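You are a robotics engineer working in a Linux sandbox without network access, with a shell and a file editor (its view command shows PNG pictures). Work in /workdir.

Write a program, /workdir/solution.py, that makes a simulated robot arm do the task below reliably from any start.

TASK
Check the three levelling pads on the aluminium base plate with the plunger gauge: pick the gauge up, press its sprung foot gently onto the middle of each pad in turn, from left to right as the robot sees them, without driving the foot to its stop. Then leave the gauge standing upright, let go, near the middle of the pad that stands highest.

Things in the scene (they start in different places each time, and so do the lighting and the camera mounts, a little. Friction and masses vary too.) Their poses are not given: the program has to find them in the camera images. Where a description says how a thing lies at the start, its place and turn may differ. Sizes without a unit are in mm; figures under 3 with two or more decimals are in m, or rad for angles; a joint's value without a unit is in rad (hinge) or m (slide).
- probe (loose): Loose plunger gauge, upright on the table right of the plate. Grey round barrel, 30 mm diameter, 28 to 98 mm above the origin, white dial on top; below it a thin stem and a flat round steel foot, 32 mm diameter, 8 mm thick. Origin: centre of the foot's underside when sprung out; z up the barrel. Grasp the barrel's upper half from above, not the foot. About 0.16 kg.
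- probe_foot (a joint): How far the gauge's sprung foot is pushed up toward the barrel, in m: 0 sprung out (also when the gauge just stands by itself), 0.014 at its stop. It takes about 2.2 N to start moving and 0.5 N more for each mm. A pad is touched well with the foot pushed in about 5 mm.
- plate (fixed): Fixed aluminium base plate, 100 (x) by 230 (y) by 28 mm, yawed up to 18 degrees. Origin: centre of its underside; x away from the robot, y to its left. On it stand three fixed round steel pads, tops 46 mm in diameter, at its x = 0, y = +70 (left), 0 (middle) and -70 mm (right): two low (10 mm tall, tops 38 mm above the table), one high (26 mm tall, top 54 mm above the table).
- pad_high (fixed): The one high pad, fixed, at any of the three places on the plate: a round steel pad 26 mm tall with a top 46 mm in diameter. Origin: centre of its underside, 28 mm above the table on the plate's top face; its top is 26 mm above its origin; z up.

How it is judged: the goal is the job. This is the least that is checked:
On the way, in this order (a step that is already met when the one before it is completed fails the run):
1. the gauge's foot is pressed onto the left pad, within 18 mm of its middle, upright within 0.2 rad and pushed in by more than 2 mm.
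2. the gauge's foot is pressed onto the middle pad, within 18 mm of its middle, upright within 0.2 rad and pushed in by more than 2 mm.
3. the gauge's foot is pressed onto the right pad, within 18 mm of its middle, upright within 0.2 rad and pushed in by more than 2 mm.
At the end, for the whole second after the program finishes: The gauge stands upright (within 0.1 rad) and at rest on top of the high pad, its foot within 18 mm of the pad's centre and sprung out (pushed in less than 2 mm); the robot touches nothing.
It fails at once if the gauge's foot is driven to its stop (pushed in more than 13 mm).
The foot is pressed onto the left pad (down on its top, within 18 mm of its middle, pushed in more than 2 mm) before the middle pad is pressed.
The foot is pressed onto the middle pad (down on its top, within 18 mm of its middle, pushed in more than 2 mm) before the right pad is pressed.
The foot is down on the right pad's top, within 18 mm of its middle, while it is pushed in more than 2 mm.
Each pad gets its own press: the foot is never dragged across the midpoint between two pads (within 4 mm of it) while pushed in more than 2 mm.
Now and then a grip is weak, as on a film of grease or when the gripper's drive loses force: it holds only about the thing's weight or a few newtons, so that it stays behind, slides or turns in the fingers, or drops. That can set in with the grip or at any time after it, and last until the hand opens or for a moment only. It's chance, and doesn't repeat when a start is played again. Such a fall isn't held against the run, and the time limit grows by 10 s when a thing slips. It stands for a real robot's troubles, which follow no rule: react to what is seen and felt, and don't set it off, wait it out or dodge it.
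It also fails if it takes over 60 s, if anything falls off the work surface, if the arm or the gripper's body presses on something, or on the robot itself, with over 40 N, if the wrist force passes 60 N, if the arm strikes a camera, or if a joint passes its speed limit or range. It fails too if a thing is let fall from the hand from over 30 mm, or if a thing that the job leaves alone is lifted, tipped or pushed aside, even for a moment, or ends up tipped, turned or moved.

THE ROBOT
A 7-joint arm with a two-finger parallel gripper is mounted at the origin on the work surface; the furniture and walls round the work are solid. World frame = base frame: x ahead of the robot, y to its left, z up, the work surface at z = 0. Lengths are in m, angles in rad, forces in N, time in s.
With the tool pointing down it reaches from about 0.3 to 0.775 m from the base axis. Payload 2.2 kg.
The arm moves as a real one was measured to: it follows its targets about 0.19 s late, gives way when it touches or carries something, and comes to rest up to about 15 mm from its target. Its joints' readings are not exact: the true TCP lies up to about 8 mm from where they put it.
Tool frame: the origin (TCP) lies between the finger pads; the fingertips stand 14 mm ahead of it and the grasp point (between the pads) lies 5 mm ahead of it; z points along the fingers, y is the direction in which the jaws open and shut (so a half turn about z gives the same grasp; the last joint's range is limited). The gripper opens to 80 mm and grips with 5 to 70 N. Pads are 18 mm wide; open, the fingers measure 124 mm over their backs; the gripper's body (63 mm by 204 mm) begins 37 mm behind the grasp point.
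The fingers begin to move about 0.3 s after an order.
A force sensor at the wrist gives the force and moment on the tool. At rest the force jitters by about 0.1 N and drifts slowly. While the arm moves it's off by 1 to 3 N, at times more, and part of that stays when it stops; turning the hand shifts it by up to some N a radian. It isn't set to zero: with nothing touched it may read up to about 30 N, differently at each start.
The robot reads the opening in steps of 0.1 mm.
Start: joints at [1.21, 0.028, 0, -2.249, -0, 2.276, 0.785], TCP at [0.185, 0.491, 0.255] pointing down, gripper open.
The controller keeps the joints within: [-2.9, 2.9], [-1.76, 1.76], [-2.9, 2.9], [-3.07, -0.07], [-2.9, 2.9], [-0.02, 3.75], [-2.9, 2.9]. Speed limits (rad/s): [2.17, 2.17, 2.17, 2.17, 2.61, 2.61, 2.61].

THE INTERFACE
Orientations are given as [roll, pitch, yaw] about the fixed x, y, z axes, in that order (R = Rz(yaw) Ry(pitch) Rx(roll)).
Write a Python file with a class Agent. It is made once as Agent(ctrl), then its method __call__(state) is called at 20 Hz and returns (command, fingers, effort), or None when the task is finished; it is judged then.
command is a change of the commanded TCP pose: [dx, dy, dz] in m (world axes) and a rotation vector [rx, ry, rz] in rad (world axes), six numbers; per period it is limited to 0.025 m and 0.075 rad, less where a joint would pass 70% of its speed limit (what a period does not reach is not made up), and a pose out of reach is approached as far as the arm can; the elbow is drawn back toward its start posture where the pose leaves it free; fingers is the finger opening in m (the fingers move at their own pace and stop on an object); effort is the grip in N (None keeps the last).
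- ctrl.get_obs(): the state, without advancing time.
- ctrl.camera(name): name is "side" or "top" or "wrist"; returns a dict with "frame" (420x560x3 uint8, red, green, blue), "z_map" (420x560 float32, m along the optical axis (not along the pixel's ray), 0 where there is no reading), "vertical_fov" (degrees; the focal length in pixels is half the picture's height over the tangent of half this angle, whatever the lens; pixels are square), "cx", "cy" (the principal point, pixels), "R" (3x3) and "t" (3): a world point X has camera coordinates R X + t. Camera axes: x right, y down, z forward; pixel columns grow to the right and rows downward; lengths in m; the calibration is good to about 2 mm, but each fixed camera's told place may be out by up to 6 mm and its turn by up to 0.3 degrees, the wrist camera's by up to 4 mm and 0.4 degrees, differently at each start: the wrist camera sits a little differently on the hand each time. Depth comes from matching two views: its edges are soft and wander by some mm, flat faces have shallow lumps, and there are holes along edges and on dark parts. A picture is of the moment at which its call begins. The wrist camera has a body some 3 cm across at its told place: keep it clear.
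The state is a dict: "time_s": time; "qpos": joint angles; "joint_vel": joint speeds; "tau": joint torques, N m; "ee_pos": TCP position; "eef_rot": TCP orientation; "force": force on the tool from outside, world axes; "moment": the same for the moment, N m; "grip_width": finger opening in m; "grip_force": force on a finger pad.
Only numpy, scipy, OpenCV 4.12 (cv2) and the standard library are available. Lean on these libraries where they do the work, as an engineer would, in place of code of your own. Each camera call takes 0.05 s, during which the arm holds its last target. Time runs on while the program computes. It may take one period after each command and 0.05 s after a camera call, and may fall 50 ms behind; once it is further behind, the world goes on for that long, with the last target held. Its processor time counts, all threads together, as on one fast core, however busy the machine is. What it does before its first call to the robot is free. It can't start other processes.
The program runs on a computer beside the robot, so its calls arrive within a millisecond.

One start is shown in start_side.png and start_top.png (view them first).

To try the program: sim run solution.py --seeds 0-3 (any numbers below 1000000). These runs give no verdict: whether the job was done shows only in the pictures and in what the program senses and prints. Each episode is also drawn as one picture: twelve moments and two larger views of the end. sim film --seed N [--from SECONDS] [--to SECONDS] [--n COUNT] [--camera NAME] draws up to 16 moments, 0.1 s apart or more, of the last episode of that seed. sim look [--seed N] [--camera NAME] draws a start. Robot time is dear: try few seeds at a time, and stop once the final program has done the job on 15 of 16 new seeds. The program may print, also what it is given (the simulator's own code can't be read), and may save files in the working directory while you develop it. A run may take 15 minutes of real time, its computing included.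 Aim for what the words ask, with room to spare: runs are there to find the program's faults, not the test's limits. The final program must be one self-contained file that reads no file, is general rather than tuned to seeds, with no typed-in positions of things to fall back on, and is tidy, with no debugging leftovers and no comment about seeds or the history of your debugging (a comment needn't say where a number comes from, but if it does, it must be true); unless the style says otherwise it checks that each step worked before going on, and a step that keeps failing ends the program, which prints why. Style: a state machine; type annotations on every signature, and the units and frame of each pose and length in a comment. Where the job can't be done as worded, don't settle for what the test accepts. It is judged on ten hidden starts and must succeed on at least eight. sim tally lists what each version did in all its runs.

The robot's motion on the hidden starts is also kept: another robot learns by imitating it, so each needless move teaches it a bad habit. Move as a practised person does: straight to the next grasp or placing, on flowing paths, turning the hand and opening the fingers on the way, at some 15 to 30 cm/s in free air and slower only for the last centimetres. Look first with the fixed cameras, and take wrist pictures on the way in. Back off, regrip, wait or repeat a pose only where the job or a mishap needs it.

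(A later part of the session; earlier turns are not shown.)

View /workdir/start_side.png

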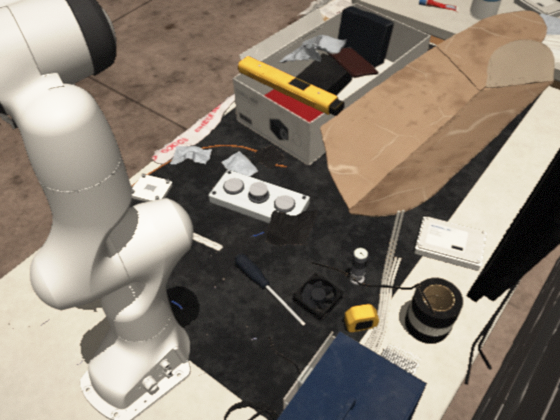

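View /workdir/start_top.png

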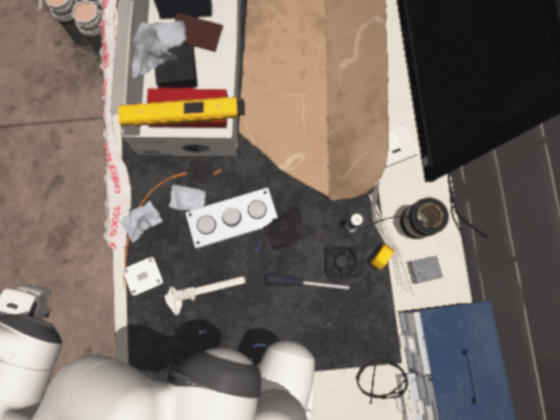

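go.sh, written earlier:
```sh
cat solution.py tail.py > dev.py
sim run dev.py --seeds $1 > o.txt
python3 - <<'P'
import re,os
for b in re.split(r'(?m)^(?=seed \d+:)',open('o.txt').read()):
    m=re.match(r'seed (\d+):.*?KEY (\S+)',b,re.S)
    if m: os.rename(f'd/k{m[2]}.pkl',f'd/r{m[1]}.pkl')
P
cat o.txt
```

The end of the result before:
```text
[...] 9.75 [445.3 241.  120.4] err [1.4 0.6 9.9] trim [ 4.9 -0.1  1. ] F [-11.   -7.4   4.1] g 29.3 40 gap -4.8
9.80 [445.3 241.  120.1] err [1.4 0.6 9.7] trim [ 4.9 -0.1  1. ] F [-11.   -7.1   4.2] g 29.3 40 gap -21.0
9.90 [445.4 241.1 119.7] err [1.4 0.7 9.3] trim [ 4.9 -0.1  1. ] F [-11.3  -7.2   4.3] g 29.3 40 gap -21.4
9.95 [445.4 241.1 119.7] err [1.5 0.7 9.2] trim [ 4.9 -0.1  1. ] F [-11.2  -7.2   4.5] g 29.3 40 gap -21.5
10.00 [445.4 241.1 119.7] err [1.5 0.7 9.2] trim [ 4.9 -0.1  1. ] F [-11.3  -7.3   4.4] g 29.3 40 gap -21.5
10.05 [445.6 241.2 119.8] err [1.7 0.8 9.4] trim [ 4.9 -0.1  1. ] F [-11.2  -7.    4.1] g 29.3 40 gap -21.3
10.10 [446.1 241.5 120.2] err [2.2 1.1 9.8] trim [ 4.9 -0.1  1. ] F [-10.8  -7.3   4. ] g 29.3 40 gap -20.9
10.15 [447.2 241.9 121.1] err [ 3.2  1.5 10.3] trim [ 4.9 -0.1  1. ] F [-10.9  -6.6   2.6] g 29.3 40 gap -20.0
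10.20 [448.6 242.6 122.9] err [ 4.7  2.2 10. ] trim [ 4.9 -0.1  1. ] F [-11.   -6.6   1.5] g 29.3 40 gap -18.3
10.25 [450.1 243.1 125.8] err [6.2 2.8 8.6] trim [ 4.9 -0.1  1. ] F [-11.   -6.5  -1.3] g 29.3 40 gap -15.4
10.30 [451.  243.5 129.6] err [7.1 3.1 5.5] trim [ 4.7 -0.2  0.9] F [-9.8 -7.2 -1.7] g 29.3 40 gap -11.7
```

```bash
cd /workdir && python3 - <<'P'
import ast
s=open('solution.py').read();t=ast.parse(s)
for n in ast.walk(t):
    if isinstance(n,ast.FunctionDef):
        if n.returns is None or any(a.annotation is None and a.arg!='self' for a in n.args.args): print('untyped',n.name)
names=[n.id for n in ast.walk(t) if isinstance(n,ast.Name)]+[n.attr for n in ast.walk(t) if isinstance(n,ast.Attribute)]
from collections import Counter
c=Counter(names)
print([k for k,v in c.items() if v==1 and k.isupper()], [n.name for n in ast.walk(t) if isinstance(n,ast.FunctionDef) and c[n.name]==0])
print(max(map(len,s.splitlines())),len(s.splitlines()))
P
grep -n -i "seed\|debug\|todo" solution.py; sim run solution.py --seeds 200-203
```

```text
['COLOR_RGB2GRAY', 'MORPH_GRADIENT', 'CC_STAT_AREA'] ['__init__', '__init__', '__init__', '__init__', '__call__', 'survey', 'grasp', 'carry', 'press', 'set_down', 'withdraw', 'put_back', 'regrip', 'search', 'right']
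120 1087
seed 200: ran (21.07 s, 0.12 s of it while the program computed)
  peaks (forces smoothed over 0.04 s; joint_speed as a share of its limit): {'wrist_N': 4.52, 'joint_speed': 0.68}
  printed:
      0.0 s  SURVEY
      0.3 s  REACH
      4.7 s  GRASP
      5.6 s  CARRY
      9.1 s  PRESS
     10.7 s  left pad checked: foot in 4.7 mm, 4.6 N, 1.6 mm from the middle
     10.7 s  CARRY
     12.0 s  PRESS
     13.4 s  middle pad checked: foot in 4.7 mm, 4.5 N, 2.2 mm from the middle
     13.4 s  CARRY
     14.8 s  PRESS
     16.2 s  right pad checked: foot in 5.0 mm, 5.3 N, 1.5 mm from the middle
     16.2 s  CARRY
     17.6 s  SET_DOWN
     18.9 s  WITHDRAW
     19.7 s  done: the gauge stands on the middle pad, 1.3 mm from the middle
seed 201: ran (21.33 s, 0.13 s of it while the program computed)
  peaks (forces smoothed over 0.04 s; joint_speed as a share of its limit): {'wrist_N': 4.44, 'joint_speed': 0.69}
  printed:
      0.0 s  SURVEY
      0.3 s  REACH
      4.7 s  GRASP
      5.5 s  CARRY
      8.9 s  PRESS
     10.4 s  left pad checked: foot in 4.8 mm, 5.0 N, 2.6 mm from the middle
     10.4 s  CARRY
     11.9 s  PRESS
     13.3 s  middle pad checked: foot in 5.2 mm, 4.6 N, 2.6 mm from the middle
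     13.3 s  CARRY
     14.6 s  PRESS
     16.0 s  right pad checked: foot in 4.9 mm, 5.1 N, 3.1 mm from the middle
     16.0 s  CARRY
     17.8 s  SET_DOWN
     19.1 s  WITHDRAW
     20.0 s  done: the gauge stands on the left pad, 0.8 mm from the middle
seed 202: ran (21.7 s, 0.15 s of it while the program computed)
  peaks (forces smoothed over 0.04 s; joint_speed as a share of its limit): {'wrist_N': 4.13, 'joint_speed': 0.65}
  printed:
      0.0 s  SURVEY
      0.3 s  REACH
      4.7 s  GRASP
      5.5 s  CARRY
      9.7 s  PRESS
     11.2 s  left pad checked: foot in 4.7 mm, 4.7 N, 2.1 mm from the middle
     11.2 s  CARRY
     12.6 s  PRESS
     13.9 s  middle pad checked: foot in 4.9 mm, 5.2 N, 1.3 mm from the middle
     13.9 s  CARRY
     15.4 s  PRESS
     16.9 s  right pad checked: foot in 5.0 mm, 5.4 N, 1.7 mm from the middle
     16.9 s  CARRY
     18.2 s  SET_DOWN
     19.5 s  WITHDRAW
     20.4 s  done: the gauge stands on the middle pad, 1.4 mm from the middle
seed 203: ran (19.75 s, 0.15 s of it while the program computed)
  peaks (forces smoothed over 0.04 s; joint_speed as a share of its limit): {'wrist_N': 4.16, 'joint_speed': 0.69}
  printed:
      0.0 s  SURVEY
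      0.3 s  REACH
      4.8 s  GRASP
      5.7 s  CARRY
      9.2 s  PRESS
     10.8 s  left pad checked: foot in 4.8 mm, 4.1 N, 0.9 mm from the middle
     10.8 s  CARRY
     12.1 s  PRESS
     13.8 s  middle pad checked: foot in 5.0 mm, 4.8 N, 1.4 mm from the middle
     13.8 s  CARRY
     15.1 s  PRESS
     16.5 s  right pad checked: foot in 4.5 mm, 5.1 N, 4.1 mm from the middle
     16.5 s  SET_DOWN
     17.6 s  WITHDRAW
     18.4 s  done: the gauge stands on the right pad, 2.9 mm from the middle
seed 200 drawn, picture: /workdir/pics/film_65_200.png
seed 201 drawn, picture: /workdir/pics/film_65_201.png
seed 202 drawn, picture: /workdir/pics/film_65_202.png
seed 203 drawn, picture: /workdir/pics/film_65_203.png
4 run
```

View /workdir/pics/film_65_202.png

```bash
cd /workdir && sim run solution.py --seeds 204-207 | grep -v -E '  (SURVEY|CARRY|PRESS|WITHDRAW)$'
```

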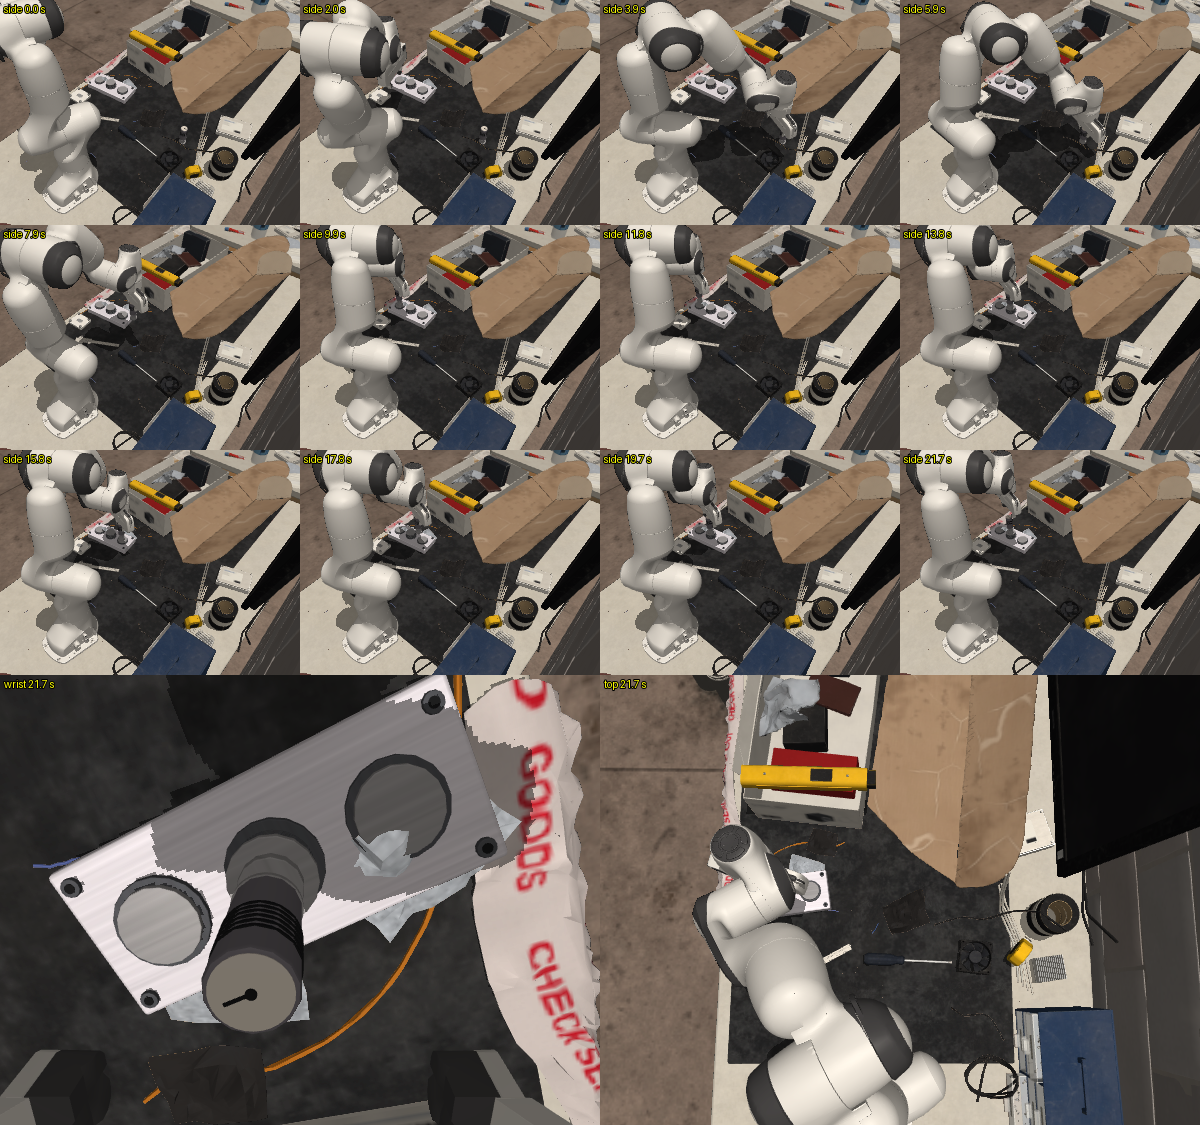

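```text
seed 204: ran (22.14 s, 0.14 s of it while the program computed)
  peaks (forces smoothed over 0.04 s; joint_speed as a share of its limit): {'wrist_N': 4.1, 'joint_speed': 0.62}
  printed:
      0.3 s  REACH
      4.6 s  GRASP
     11.1 s  left pad checked: foot in 4.8 mm, 4.3 N, 2.7 mm from the middle
     14.0 s  middle pad checked: foot in 4.8 mm, 4.8 N, 1.5 mm from the middle
     16.8 s  right pad checked: foot in 5.0 mm, 5.0 N, 2.7 mm from the middle
     18.7 s  SET_DOWN
     20.8 s  done: the gauge stands on the left pad, 0.1 mm from the middle
seed 205: ran (35.83 s, 0.13 s of it while the program computed)
  peaks (forces smoothed over 0.04 s; joint_speed as a share of its limit): {'wrist_N': 51.2, 'joint_speed': 0.52}
  printed:
      0.3 s  REACH
      4.8 s  the gauge is not at the likeliest place
      4.8 s  REACH
      8.2 s  the gauge is not at the likeliest place
      8.2 s  REACH
      9.8 s  the gauge is not at the likeliest place
      9.8 s  REACH
     12.6 s  the gauge is not where it was expected
     12.6 s  SEARCH
     17.4 s  REACH
     20.2 s  GRASP
     25.0 s  left pad checked: foot in 5.0 mm, 4.9 N, 3.1 mm from the middle
     27.8 s  middle pad checked: foot in 5.0 mm, 4.7 N, 0.9 mm from the middle
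     30.5 s  right pad checked: foot in 4.6 mm, 5.4 N, 3.1 mm from the middle
     32.3 s  SET_DOWN
     34.5 s  done: the gauge stands on the left pad, 0.5 mm from the middle
seed 206: ran (21.35 s, 0.15 s of it while the program computed)
  peaks (forces smoothed over 0.04 s; joint_speed as a share of its limit): {'wrist_N': 4.43, 'joint_speed': 0.66}
  printed:
      0.3 s  REACH
      4.8 s  GRASP
     10.3 s  left pad checked: foot in 5.0 mm, 4.5 N, 1.8 mm from the middle
     13.2 s  middle pad checked: foot in 4.7 mm, 4.9 N, 1.7 mm from the middle
     16.0 s  right pad checked: foot in 4.7 mm, 5.3 N, 1.9 mm from the middle
     17.9 s  SET_DOWN
     20.0 s  done: the gauge stands on the left pad, 0.9 mm from the middle
seed 207: ran (30.22 s, 0.12 s of it while the program computed)
  peaks (forces smoothed over 0.04 s; joint_speed as a share of its limit): {'wrist_N': 4.35, 'joint_speed': 0.47}
  printed:
      0.3 s  REACH
      5.1 s  GRASP
      9.8 s  the gauge slid on the way
      9.8 s  SET_DOWN
     10.6 s  REGRIP
     11.4 s  GRASP
     14.7 s  left pad checked: foot in 4.1 mm, 4.8 N, 2.1 mm from the middle
     17.5 s  the gauge slid in the fingers
     17.5 s  SET_DOWN
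     17.9 s  REGRIP
     18.8 s  GRASP
     22.1 s  middle pad checked: foot in 5.0 mm, 5.0 N, 1.7 mm from the middle
     24.8 s  right pad checked: foot in 4.9 mm, 5.5 N, 3.5 mm from the middle
     26.7 s  SET_DOWN
     28.9 s  done: the gauge stands on the left pad, 1.4 mm from the middle
seed 204 drawn, picture: /workdir/pics/film_69_204.png
seed 205 drawn, picture: /workdir/pics/film_69_205.png
seed 206 drawn, picture: /workdir/pics/film_69_206.png
seed 207 drawn, picture: /workdir/pics/film_69_207.png
4 run
```

View /workdir/pics/film_69_205.png

```bash
cd /workdir && cat t.py | head -60; ls d | head -80; sim look --seed 205 --camera top; sim look --seed 205 --camera side
```

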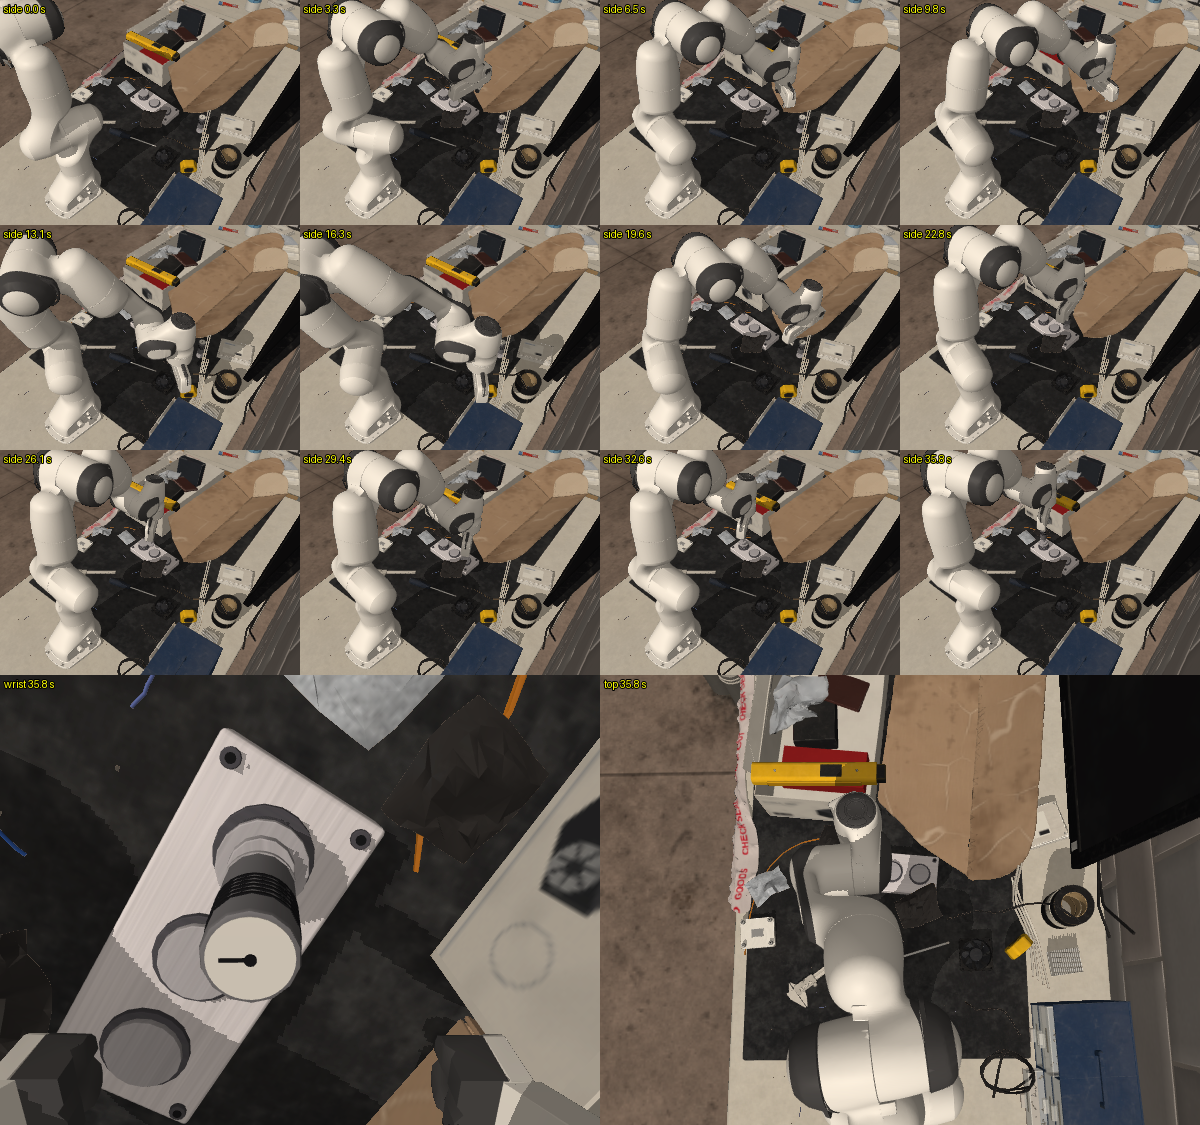

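```text
import glob,pickle,time
from solution import *
from v import load
import solution
D=[(fn[2:5],pickle.load(open(fn,'rb'))) for fn in sorted(glob.glob('d/s*.pkl'))]+[(fn[2:],{n:c for n,_,c in load(fn[3:-4])['pics']}) for fn in sorted(glob.glob('d/r*.pkl'))]
src=open('solution.py').read().replace("at_height(best, 0.0)","at_height(best, score.max())").replace("score.shape)], 0.0)]","score.shape)], score.max())]");exec(src)
for k,d in D:
    T,S=View(d['top']),View(d['side'])
    for v in T,S: v.eye=v.eye-v.table_height()*UP
    p=find_plate(T);sc=Scene(T,S);sp=sc.gauge_spots(p)
    print(k,p.high,p.pose.round(3),np.round(sp,3)[:3].tolist())
probe.pkl
r0.pkl
r10.pkl
r101.pkl
r103.pkl
r105.pkl
r13.pkl
r14.pkl
r16.pkl
r18.pkl
r19.pkl
r2.pkl
r20.pkl
r21.pkl
r3.pkl
r4.pkl
r7.pkl
s00.pkl
s01.pkl
s02.pkl
s03.pkl
s04.pkl
s05.pkl
s06.pkl
s07.pkl
s08.pkl
s09.pkl
s10.pkl
s11.pkl
s12.pkl
s13.pkl
s14.pkl
s15.pkl
s16.pkl
s17.pkl
s18.pkl
s19.pkl
s20.pkl
s21.pkl
s22.pkl
s23.pkl
picture: /workdir/pics/look_4.png
picture: /workdir/pics/look_5.png
```

View /workdir/pics/look_5.png

```bash
cd /workdir && bash go.sh 205,207 >/dev/null; python3 t.py; cat w.py v.py; cat o.txt
```

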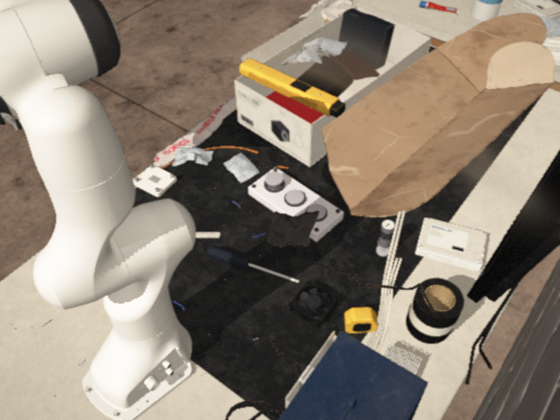

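```text
s00 1 [ 0.429  0.176 -0.211 -0.001] [[0.5, -0.125, 1.667], [0.465, -0.27, 1.181], [0.56, -0.23, 0.848]]
s01 0 [ 0.506  0.095  0.282 -0.002] [[0.33, -0.325, 2.713]]
s02 1 [ 0.54   0.211 -0.166  0.001] [[0.39, -0.18, 3.0]]
s03 2 [ 0.459  0.109  0.103 -0.002] [[0.45, -0.16, 2.958]]
s04 0 [ 0.467  0.249 -0.158 -0.001] [[0.365, -0.32, 2.958]]
s05 1 [ 0.505  0.094 -0.077 -0.   ] [[0.48, -0.12, 2.863]]
s06 1 [ 0.444  0.193 -0.009 -0.001] [[0.48, -0.225, 2.458], [0.54, -0.12, 1.067], [0.58, -0.22, 0.759]]
s07 2 [ 0.452  0.056 -0.107 -0.   ] [[0.425, -0.175, 2.991]]
s08 1 [ 0.454  0.081  0.174 -0.   ] [[0.42, -0.285, 2.646]]
s09 0 [ 0.432  0.094  0.182 -0.001] [[0.445, -0.225, 2.75]]
s10 1 [ 0.444  0.059 -0.155 -0.   ] [[0.405, -0.225, 3.0]]
s11 2 [ 0.47   0.085 -0.211 -0.002] [[0.47, -0.135, 2.847]]
s12 0 [ 0.422  0.093 -0.125 -0.   ] [[0.49, -0.27, 1.703], [0.525, -0.16, 1.0], [0.56, -0.065, 0.792]]
s13 0 [ 0.538  0.064 -0.073 -0.   ] [[0.415, -0.175, 2.944]]
s14 1 [ 0.482  0.2    0.238 -0.001] [[0.51, -0.18, 1.583], [0.445, -0.285, 1.329], [0.555, -0.09, 0.925]]
s15 1 [ 0.455  0.211 -0.181  0.   ] [[0.405, -0.24, 2.667]]
s16 0 [ 0.526  0.03  -0.046 -0.001] [[0.44, -0.265, 2.521]]
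s17 2 [ 0.481  0.236  0.002 -0.001] [[0.32, -0.305, 2.958]]
s18 2 [ 0.475  0.255 -0.136  0.   ] [[0.405, -0.235, 2.979]]
s19 0 [ 0.424  0.259 -0.187 -0.   ] [[0.43, -0.195, 2.977]]
s20 1 [ 0.432  0.142  0.058 -0.003] [[0.405, -0.195, 3.0]]
s21 2 [ 0.523  0.167 -0.17   0.   ] [[0.41, -0.2, 2.847]]
s22 1 [ 0.477  0.014  0.127 -0.001] [[0.405, -0.21, 3.0]]
s23 2 [ 0.516  0.084 -0.14  -0.001] [[0.42, -0.155, 2.979]]
r0.pkl 1 [ 0.43   0.176 -0.209 -0.001] [[0.495, -0.13, 1.667], [0.465, -0.27, 1.278], [0.585, -0.23, 0.732]]
r10.pkl 1 [ 0.444  0.058 -0.151 -0.   ] [[0.405, -0.225, 3.0]]
r101.pkl 2 [ 0.531  0.226  0.146 -0.001] [[0.455, -0.25, 1.625], [0.535, -0.115, 1.083], [0.555, -0.245, 0.842]]
r103.pkl 0 [ 0.524  0.09   0.253 -0.   ] [[0.29, -0.315, 2.782]]
r105.pkl 2 [0.479 0.228 0.018 0.001] [[0.395, -0.18, 2.375]]
r13.pkl 0 [ 0.539  0.064 -0.072 -0.   ] [[0.415, -0.17, 2.935]]
r14.pkl 1 [ 0.482  0.199  0.236 -0.   ] [[0.445, -0.285, 1.792], [0.51, -0.18, 1.583], [0.555, -0.085, 0.984]]
r16.pkl 0 [ 0.527  0.029 -0.046 -0.001] [[0.44, -0.265, 2.738]]
r18.pkl 2 [ 0.475  0.254 -0.142  0.   ] [[0.4, -0.235, 2.963]]
r19.pkl 0 [ 0.423  0.258 -0.173 -0.001] [[0.425, -0.195, 2.958]]
r2.pkl 1 [ 0.54   0.21  -0.174  0.001] [[0.385, -0.185, 3.0]]
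r20.pkl 1 [ 0.431  0.141  0.066 -0.003] [[0.41, -0.195, 3.0]]
r205.pkl 0 [ 0.483  0.009 -0.104 -0.001] [[0.485, -0.24, 2.292], [0.53, -0.115, 1.083], [0.58, -0.205, 0.702]]
r207.pkl 0 [ 0.53   0.04   0.088 -0.002] [[0.41, -0.3, 2.861]]
r21.pkl 2 [ 0.523  0.167 -0.168  0.   ] [[0.405, -0.2, 2.782]]
r3.pkl 2 [ 0.459  0.109  0.099 -0.002] [[0.455, -0.16, 2.995]]
r4.pkl 0 [ 0.467  0.247 -0.166 -0.002] [[0.355, -0.325, 2.958]]
r7.pkl 2 [ 0.452  0.055 -0.093 -0.   ] [[0.425, -0.175, 2.917]]
import sys
from v import *
d=load(sys.argv[1])
P=[p for p in d['pics'] if p[0]=='wrist']
t0,t1=(float(sys.argv[2]),float(sys.argv[3])) if len(sys.argv)>2 else (0.3,99)
P=[p for p in P if t0<=p[1]['time_s']<=t1][:16]
ims=[]
for n,st,c in P:
    im=c['frame'][...,::-1].copy();cv2.putText(im,'%.2f'%st['time_s'],(5,25),0,.8,(0,255,255),2);ims.append(im)
while len(ims)%4: ims.append(ims[0]*0)
cv2.imwrite('a.png',cv2.resize(np.vstack([np.hstack(ims[i:i+4]) for i in range(0,len(ims),4)]),None,fx=.85,fy=.85))
import pickle,glob,numpy as np,cv2
def cloud(c):
    z=c['z_map'];f=210/np.tan(np.radians(c['vertical_fov'])/2)
    v,u=np.mgrid[:420,:560]
    P=np.stack([(u-c['cx'])/f*z,(v-c['cy'])/f*z,z],-1)
    return (P-c['t'])@np.array(c['R'])
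if __name__=='__main__':
  rows=[]
  for fn in sorted(glob.glob('d/c*.pkl')):
    d=pickle.load(open(fn,'rb'));r=[]
    for n,(a,b) in (('top',(130,130)),('side',(130,160))):
        c=d[n];W=cloud(c)
        h=cv2.applyColorMap(np.clip((W[...,2]+.01)/.13*255,0,255).astype('u1'),cv2.COLORMAP_TURBO);h[c['z_map']==0]=0
        for im in (c['frame'][...,::-1],h): r.append(cv2.resize(im[a:a+190,b:b+290],None,fx=1.6,fy=1.6,interpolation=0))
    rows.append(np.hstack(r))
  cv2.imwrite('a.png',np.vstack(rows[:4]));cv2.imwrite('b.png',np.vstack(rows[4:]))

def load(n):
    d=pickle.load(open(f'd/r{n}.pkl','rb'))
    for _,_,r in d['pics']:
        if r['frame'].ndim<3: r['frame']=cv2.imdecode(r['frame'],1);r['z_map']=cv2.imdecode(r['z_map'],-1).astype('f4')/2e4
    return d
seed 205: ran (26.21 s, 0.31 s of it while the program computed)
  peaks (forces smoothed over 0.04 s; joint_speed as a share of its limit): {'wrist_N': 4.75, 'joint_speed': 0.69}
  printed:
      0.0 s  SURVEY
      0.3 s  REACH
          ahead 2.65 False [ 485. -240.    0.] [0. 0. 1.]
          ahead 3.00 False [ 485. -240.    0.] [0. 0. 1.]
          ahead 3.35 True [ 491.8 -249.6    4. ] [0. 0. 1.]
          ahead 4.15 True [ 493.3 -247.8    3.5] [0. 0. 1.]
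          ahead 4.60 True [ 493.8 -246.9    3.7] [0. 0. 1.]
      4.9 s  GRASP
          hand 5.75 True [ 1.1  0.5 81.2] [ 0.01 -0.01 -1.  ] plate [ 483.2    8.6 -107.5   -0.9] gap -49.4 g 29.4 28 yaw 2.80
      5.8 s  CARRY
          hand 6.20 True [ 1.1  0.5 81.2] [ 0.01 -0.01 -1.  ] plate [ 483.2    8.6 -107.5   -0.9] gap -42.3 g 29.3 40 yaw 2.80
          hand 6.90 False [ 1.1  0.5 81.2] [ 0.01 -0.01 -1.  ] plate [ 483.2    8.6 -107.5   -0.9] gap 20.6 g 29.6 17 yaw 2.80
          hand 7.60 True [ 1.1 -0.  81.4] [ 0.01 -0.   -1.  ] plate [ 488.6    2.5 -107.5    2.3] gap 18.2 g 29.6 17 yaw 2.80
          hand 7.85 True [ 1.1 -0.3 81.4] [ 0.01  0.   -1.  ] plate [ 487.8    2.7 -107.5    2.8] gap 18.4 g 29.6 17 yaw 2.80
          hand 8.35 True [ 1.   0.2 81.4] [ 0.01 -0.01 -1.  ] plate [ 487.3    2.9 -107.5    2.9] gap 17.8 g 29.6 17 yaw 2.80
      8.3 s  PRESS
          hand 8.95 True [ 0.9 -0.2 81.7] [ 0.01 -0.   -1.  ] plate [ 487.5    3.4 -107.5    2.8] gap 1.3 g 29.6 17 yaw 2.80
          hand 9.60 True [ 2.2 -0.4 76.7] [ 0.02  0.   -1.  ] plate [ 487.4    3.3 -107.5    2.7] gap -0.5 g 29.6 17 yaw 2.80
      9.6 s  the gauge slid in the fingers
      9.6 s  SET_DOWN
          hand 9.65 True [ 2.1 -0.4 76.4] [ 0.02  0.   -1.  ] plate [ 487.4    3.6 -107.5    2.7] gap -0.7 g 29.6 17 yaw 2.80
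      9.7 s  REGRIP
          ahead 10.15 True [494.6  70.2  57. ] [0. 0. 1.]
     11.2 s  GRASP
          hand 11.85 True [ 0.  -1.  84.1] [ 0.01  0.01 -1.  ] plate [ 487.4    3.5 -107.5    2.8] gap 0.2 g 29.4 30 yaw 2.80
     11.8 s  CARRY
          hand 12.35 True [-0.1 -0.9 84.1] [ 0.01  0.01 -1.  ] plate [ 487.4    3.1 -107.5    2.8] gap 9.4 g 29.3 40 yaw 2.80
          hand 12.50 True [ 0.2 -0.8 84.1] [ 0.01  0.01 -1.  ] plate [ 487.4    3.1 -107.5    2.8] gap 18.2 g 29.3 40 yaw 2.80
          hand 12.95 True [ 0.1 -1.1 84.1] [ 0.01  0.01 -1.  ] plate [ 487.5    3.1 -107.5    2.8] gap 18.6 g 29.3 40 yaw 2.80
     12.9 s  PRESS
          hand 13.65 True [ 0.1 -1.  84.1] [ 0.01  0.01 -1.  ] plate [ 487.3    3.2 -107.5    2.9] gap 1.8 g 29.3 40 yaw 2.80
          hand 14.60 True [ 0.  -1.3 84.1] [ 0.01  0.01 -1.  ] plate [ 487.2    3.4 -107.5    2.7] gap -4.6 g 29.3 40 yaw 2.80
     14.6 s  left pad checked: foot in 4.6 mm, 5.2 N, 0.6 mm from the middle
     14.6 s  CARRY
          hand 15.10 True [ 0.1 -1.2 84.1] [ 0.01  0.01 -1.  ] plate [ 487.4    3.1 -107.5    2.8] gap 20.0 g 29.3 40 yaw 2.80
          hand 15.50 True [ 0.  -1.1 84.1] [ 0.01  0.01 -1.  ] plate [ 487.5    3.  -107.5    2.7] gap 35.6 g 29.3 40 yaw 2.80
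          hand 16.05 True [ 0.1 -1.2 84.1] [ 0.01  0.01 -1.  ] plate [ 488.3    2.2 -107.5    2.4] gap 22.7 g 29.3 40 yaw 2.80
     16.1 s  PRESS
          hand 16.70 True [ 0.3 -0.9 84.1] [ 0.    0.01 -1.  ] plate [ 488.     3.1 -107.5    2.4] gap 1.0 g 29.3 40 yaw 2.80
          hand 17.50 True [ 0.3 -1.2 84.1] [ 0.    0.01 -1.  ] plate [ 487.8    2.9 -107.5    2.3] gap -5.0 g 29.3 40 yaw 2.80
     17.5 s  middle pad checked: foot in 5.0 mm, 4.5 N, 2.2 mm from the middle
     17.5 s  CARRY
          hand 18.00 True [ 0.1 -1.3 84.1] [ 0.01  0.01 -1.  ] plate [ 488.     3.3 -107.5    2.4] gap 3.1 g 29.3 40 yaw 2.80
          hand 18.40 True [ 0.1 -0.8 84.1] [ 0.01  0.01 -1.  ] plate [ 488.2    2.5 -107.5    2.4] gap 19.6 g 29.3 40 yaw 2.80
          hand 18.85 True [-0.  -1.1 84.1] [ 0.01  0.01 -1.  ] plate [ 488.7    2.6 -107.5    1.9] gap 17.1 g 29.3 40 yaw 2.80
     18.9 s  PRESS
          hand 19.50 True [-0.1 -1.  84.1] [ 0.01  0.01 -1.  ] plate [ 488.4    3.5 -107.5    1.8] gap 0.7 g 29.3 40 yaw 2.80
          hand 20.05 True [ 0.3 -1.  84.1] [ 0.    0.01 -1.  ] plate [ 488.2    3.  -107.5    1.8] gap -3.3 g 29.3 40 yaw 2.80
     20.1 s  the press on the right pad was too light
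     20.1 s  PRESS
          hand 20.10 True [ 0.2 -1.2 84.1] [ 0.01  0.01 -1.  ] plate [ 488.3    3.4 -107.5    1.8] gap -3.5 g 29.3 40 yaw 2.80
          hand 20.60 True [ 0.3 -0.9 84.1] [ 0.01  0.01 -1.  ] plate [ 488.2    3.5 -107.5    1.8] gap -5.2 g 29.3 40 yaw 2.80
     20.6 s  right pad checked: foot in 5.2 mm, 0.3 N, 1.6 mm from the middle
     20.6 s  CARRY
          hand 21.10 True [-0.  -0.9 84.1] [ 0.01  0.01 -1.  ] plate [ 488.5    3.6 -107.5    1.9] gap -12.2 g 29.3 40 yaw 2.80
          hand 21.75 True [-0.  -1.  84.1] [ 0.01  0.01 -1.  ] plate [ 488.6    2.5 -107.5    2.1] gap 19.6 g 29.3 40 yaw 2.80
          hand 22.00 True [-0.  -1.2 84.1] [ 0.01  0.01 -1.  ] plate [ 487.7    2.9 -107.5    2.7] gap 20.1 g 29.3 40 yaw 2.80
          hand 22.45 True [ 0.1 -1.  84.1] [ 0.01  0.01 -1.  ] plate [ 487.     3.2 -107.5    2.8] gap 17.4 g 29.3 40 yaw 2.80
     22.4 s  SET_DOWN
          hand 23.10 True [-0.  -0.8 84.1] [ 0.01  0.01 -1.  ] plate [ 487.4    3.3 -107.5    2.8] gap 0.9 g 29.3 40 yaw 2.80
     23.8 s  WITHDRAW
          ahead 24.65 True [495.1  72.6  56.7] [0. 0. 1.]
     24.6 s  done: the gauge stands on the left pad, 0.3 mm from the middle
    KEY 6.8624
seed 207: ran (26.95 s, 0.3 s of it while the program computed)
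  peaks (forces smoothed over 0.04 s; joint_speed as a share of its limit): {'wrist_N': 4.17, 'joint_speed': 0.47}
  printed:
      0.0 s  SURVEY
      0.3 s  REACH
          ahead 3.33 False [ 410. -300.    0.] [0. 0. 1.]
          ahead 3.67 True [ 409.1 -317.3    2.3] [0. 0. 1.]
          ahead 4.53 True [ 410.9 -316.4    1.8] [0. 0. 1.]
          ahead 4.97 True [ 411.8 -316.1    1.7] [0. 0. 1.]
      5.1 s  GRASP
          hand 5.97 True [ 0.9 -0.2 84.1] [ 0.  0. -1.] plate [529.9  40.   87.5  -1.5] gap -50.8 g 29.4 28 yaw 1.40
      6.0 s  CARRY
          hand 6.83 True [ 0.2 -0.4 84.1] [ 0.01  0.   -1.  ] plate [529.9  40.   87.5  -1.5] gap 8.2 g 29.3 31 yaw 1.40
          hand 7.53 False [ 0.2 -0.4 84.1] [ 0.01  0.   -1.  ] plate [529.9  40.   87.5  -1.5] gap 63.6 g 29.3 31 yaw 2.30
          hand 8.22 True [ 0.1 -0.2 84.1] [ 0.01 -0.   -1.  ] plate [529.9  40.   87.5  -1.5] gap 65.7 g 29.3 31 yaw 2.30
          hand 8.88 True [ 0.3 -0.3 84.1] [ 0.01  0.   -1.  ] plate [538.5  34.1  87.5   1.5] gap 69.5 g 29.3 31 yaw 2.30
          hand 9.78 True [ 0.1 -0.2 84.1] [ 0.01  0.   -1.  ] plate [537.8  35.1  87.5   2. ] gap 13.2 g 29.3 31 yaw 2.30
      9.8 s  PRESS
          hand 10.43 True [ 0.1  0.  84.1] [ 0.01 -0.   -1.  ] plate [537.8  35.1  87.5   2. ] gap 1.2 g 29.3 31 yaw 2.30
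          hand 11.18 True [ 0.4 -0.5 83.1] [ 0.02  0.01 -1.  ] plate [537.1  35.9  87.5   1.8] gap -3.8 g 29.3 31 yaw 2.30
     11.2 s  left pad checked: foot in 3.8 mm, 4.2 N, 2.3 mm from the middle
     11.2 s  CARRY
          hand 11.68 True [ 1.4 -0.1 82.1] [ 0.01 -0.   -1.  ] plate [537.2  35.9  87.5   1.9] gap 19.9 g 29.3 31 yaw 2.30
          hand 12.07 True [ 1.2 -0.2 82.1] [ 0.01  0.   -1.  ] plate [537.1  35.5  87.5   1.8] gap 32.8 g 29.3 31 yaw 2.30
          hand 12.62 True [ 1.3 -0.3 82.1] [ 0.01  0.   -1.  ] plate [538.3  35.8  87.5   1. ] gap 21.6 g 29.3 31 yaw 2.30
     12.6 s  PRESS
          hand 13.22 True [ 1.1 -0.  82.1] [ 0.02 -0.   -1.  ] plate [538.2  36.8  87.5   0.9] gap 0.3 g 29.3 31 yaw 2.30
          hand 13.97 True [ 0.7 -0.5 79.6] [ 0.03  0.01 -1.  ] plate [538.   36.7  87.5   0.9] gap -2.8 g 29.3 31 yaw 2.30
     14.0 s  the gauge slid in the fingers
     14.0 s  SET_DOWN
     14.4 s  REGRIP
          ahead 14.88 True [541.   36.8  39.3] [0. 0. 1.]
     15.4 s  GRASP
          hand 16.07 True [-0.6 -1.5 83.3] [ 0.02  0.02 -1.  ] plate [537.7  36.5  87.5   1. ] gap 0.6 g 29.4 30 yaw 2.30
     16.1 s  CARRY
          hand 16.52 True [-0.8 -1.6 83.3] [ 0.02  0.02 -1.  ] plate [538.1  36.5  87.5   1. ] gap 6.9 g 29.3 40 yaw 2.30
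          hand 16.68 True [-0.6 -1.3 83.3] [ 0.02  0.01 -1.  ] plate [537.9  36.   87.5   1. ] gap 16.9 g 29.3 40 yaw 2.30
          hand 17.12 True [-0.5 -1.9 83.3] [ 0.02  0.02 -1.  ] plate [538.5  36.1  87.5   0.9] gap 17.3 g 29.3 40 yaw 2.30
     17.1 s  PRESS
          hand 17.77 True [-0.5 -2.  83.3] [ 0.02  0.02 -1.  ] plate [538.4  36.6  87.5   0.9] gap 1.2 g 29.3 40 yaw 2.30
          hand 18.62 True [-0.7 -1.7 83.3] [ 0.02  0.02 -1.  ] plate [537.9  36.6  87.5   0.9] gap -4.9 g 29.3 40 yaw 2.30
     18.6 s  middle pad checked: foot in 4.9 mm, 5.2 N, 1.9 mm from the middle
     18.6 s  CARRY
          hand 19.12 True [-0.5 -1.6 83.3] [ 0.02  0.02 -1.  ] plate [538.1  36.9  87.5   1.1] gap 3.4 g 29.3 40 yaw 2.30
          hand 19.52 True [-0.4 -1.6 83.1] [ 0.02  0.02 -1.  ] plate [538.1  36.2  87.5   1. ] gap 20.0 g 29.3 40 yaw 2.30
          hand 19.98 True [-0.6 -1.7 83.3] [ 0.02  0.02 -1.  ] plate [537.7  35.1  87.5   0.4] gap 18.4 g 29.3 40 yaw 2.30
     20.0 s  PRESS
          hand 20.57 True [-0.5 -1.3 83.3] [ 0.02  0.01 -1.  ] plate [537.6  34.8  87.5   0.4] gap 1.6 g 29.3 40 yaw 2.30
          hand 21.32 True [-0.8 -1.3 83.3] [ 0.02  0.01 -1.  ] plate [537.3  35.3  87.5   0.4] gap -4.2 g 29.3 40 yaw 2.30
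     21.3 s  right pad checked: foot in 4.2 mm, 5.5 N, 3.1 mm from the middle
     21.3 s  CARRY
          hand 21.82 True [-0.6 -1.4 83.1] [ 0.02  0.02 -1.  ] plate [537.5  35.2  87.5   0.7] gap -10.6 g 29.3 40 yaw 2.30
          hand 22.48 True [-0.5 -1.5 83.3] [ 0.02  0.02 -1.  ] plate [537.9  36.1  87.5   0.8] gap 17.0 g 29.3 40 yaw 2.30
          hand 22.73 True [-0.5 -1.7 83.1] [ 0.02  0.02 -1.  ] plate [537.2  36.   87.5   1.5] gap 16.2 g 29.3 40 yaw 2.30
          hand 23.18 True [-0.5 -1.8 83.3] [ 0.02  0.02 -1.  ] plate [536.6  35.6  87.5   2. ] gap 14.1 g 29.3 40 yaw 2.30
     23.2 s  SET_DOWN
          hand 23.88 True [-0.5 -1.6 83.1] [ 0.02  0.02 -1.  ] plate [536.9  35.8  87.5   1.9] gap 1.3 g 29.3 40 yaw 2.30
     24.6 s  WITHDRAW
          ahead 25.43 True [529.4 105.   55.5] [0. 0. 1.]
     25.4 s  done: the gauge stands on the left pad, 1.5 mm from the middle
    KEY 0.9453
seed 205 drawn, picture: /workdir/pics/film_71_205.png
seed 207 drawn, picture: /workdir/pics/film_71_207.png
2 run
```

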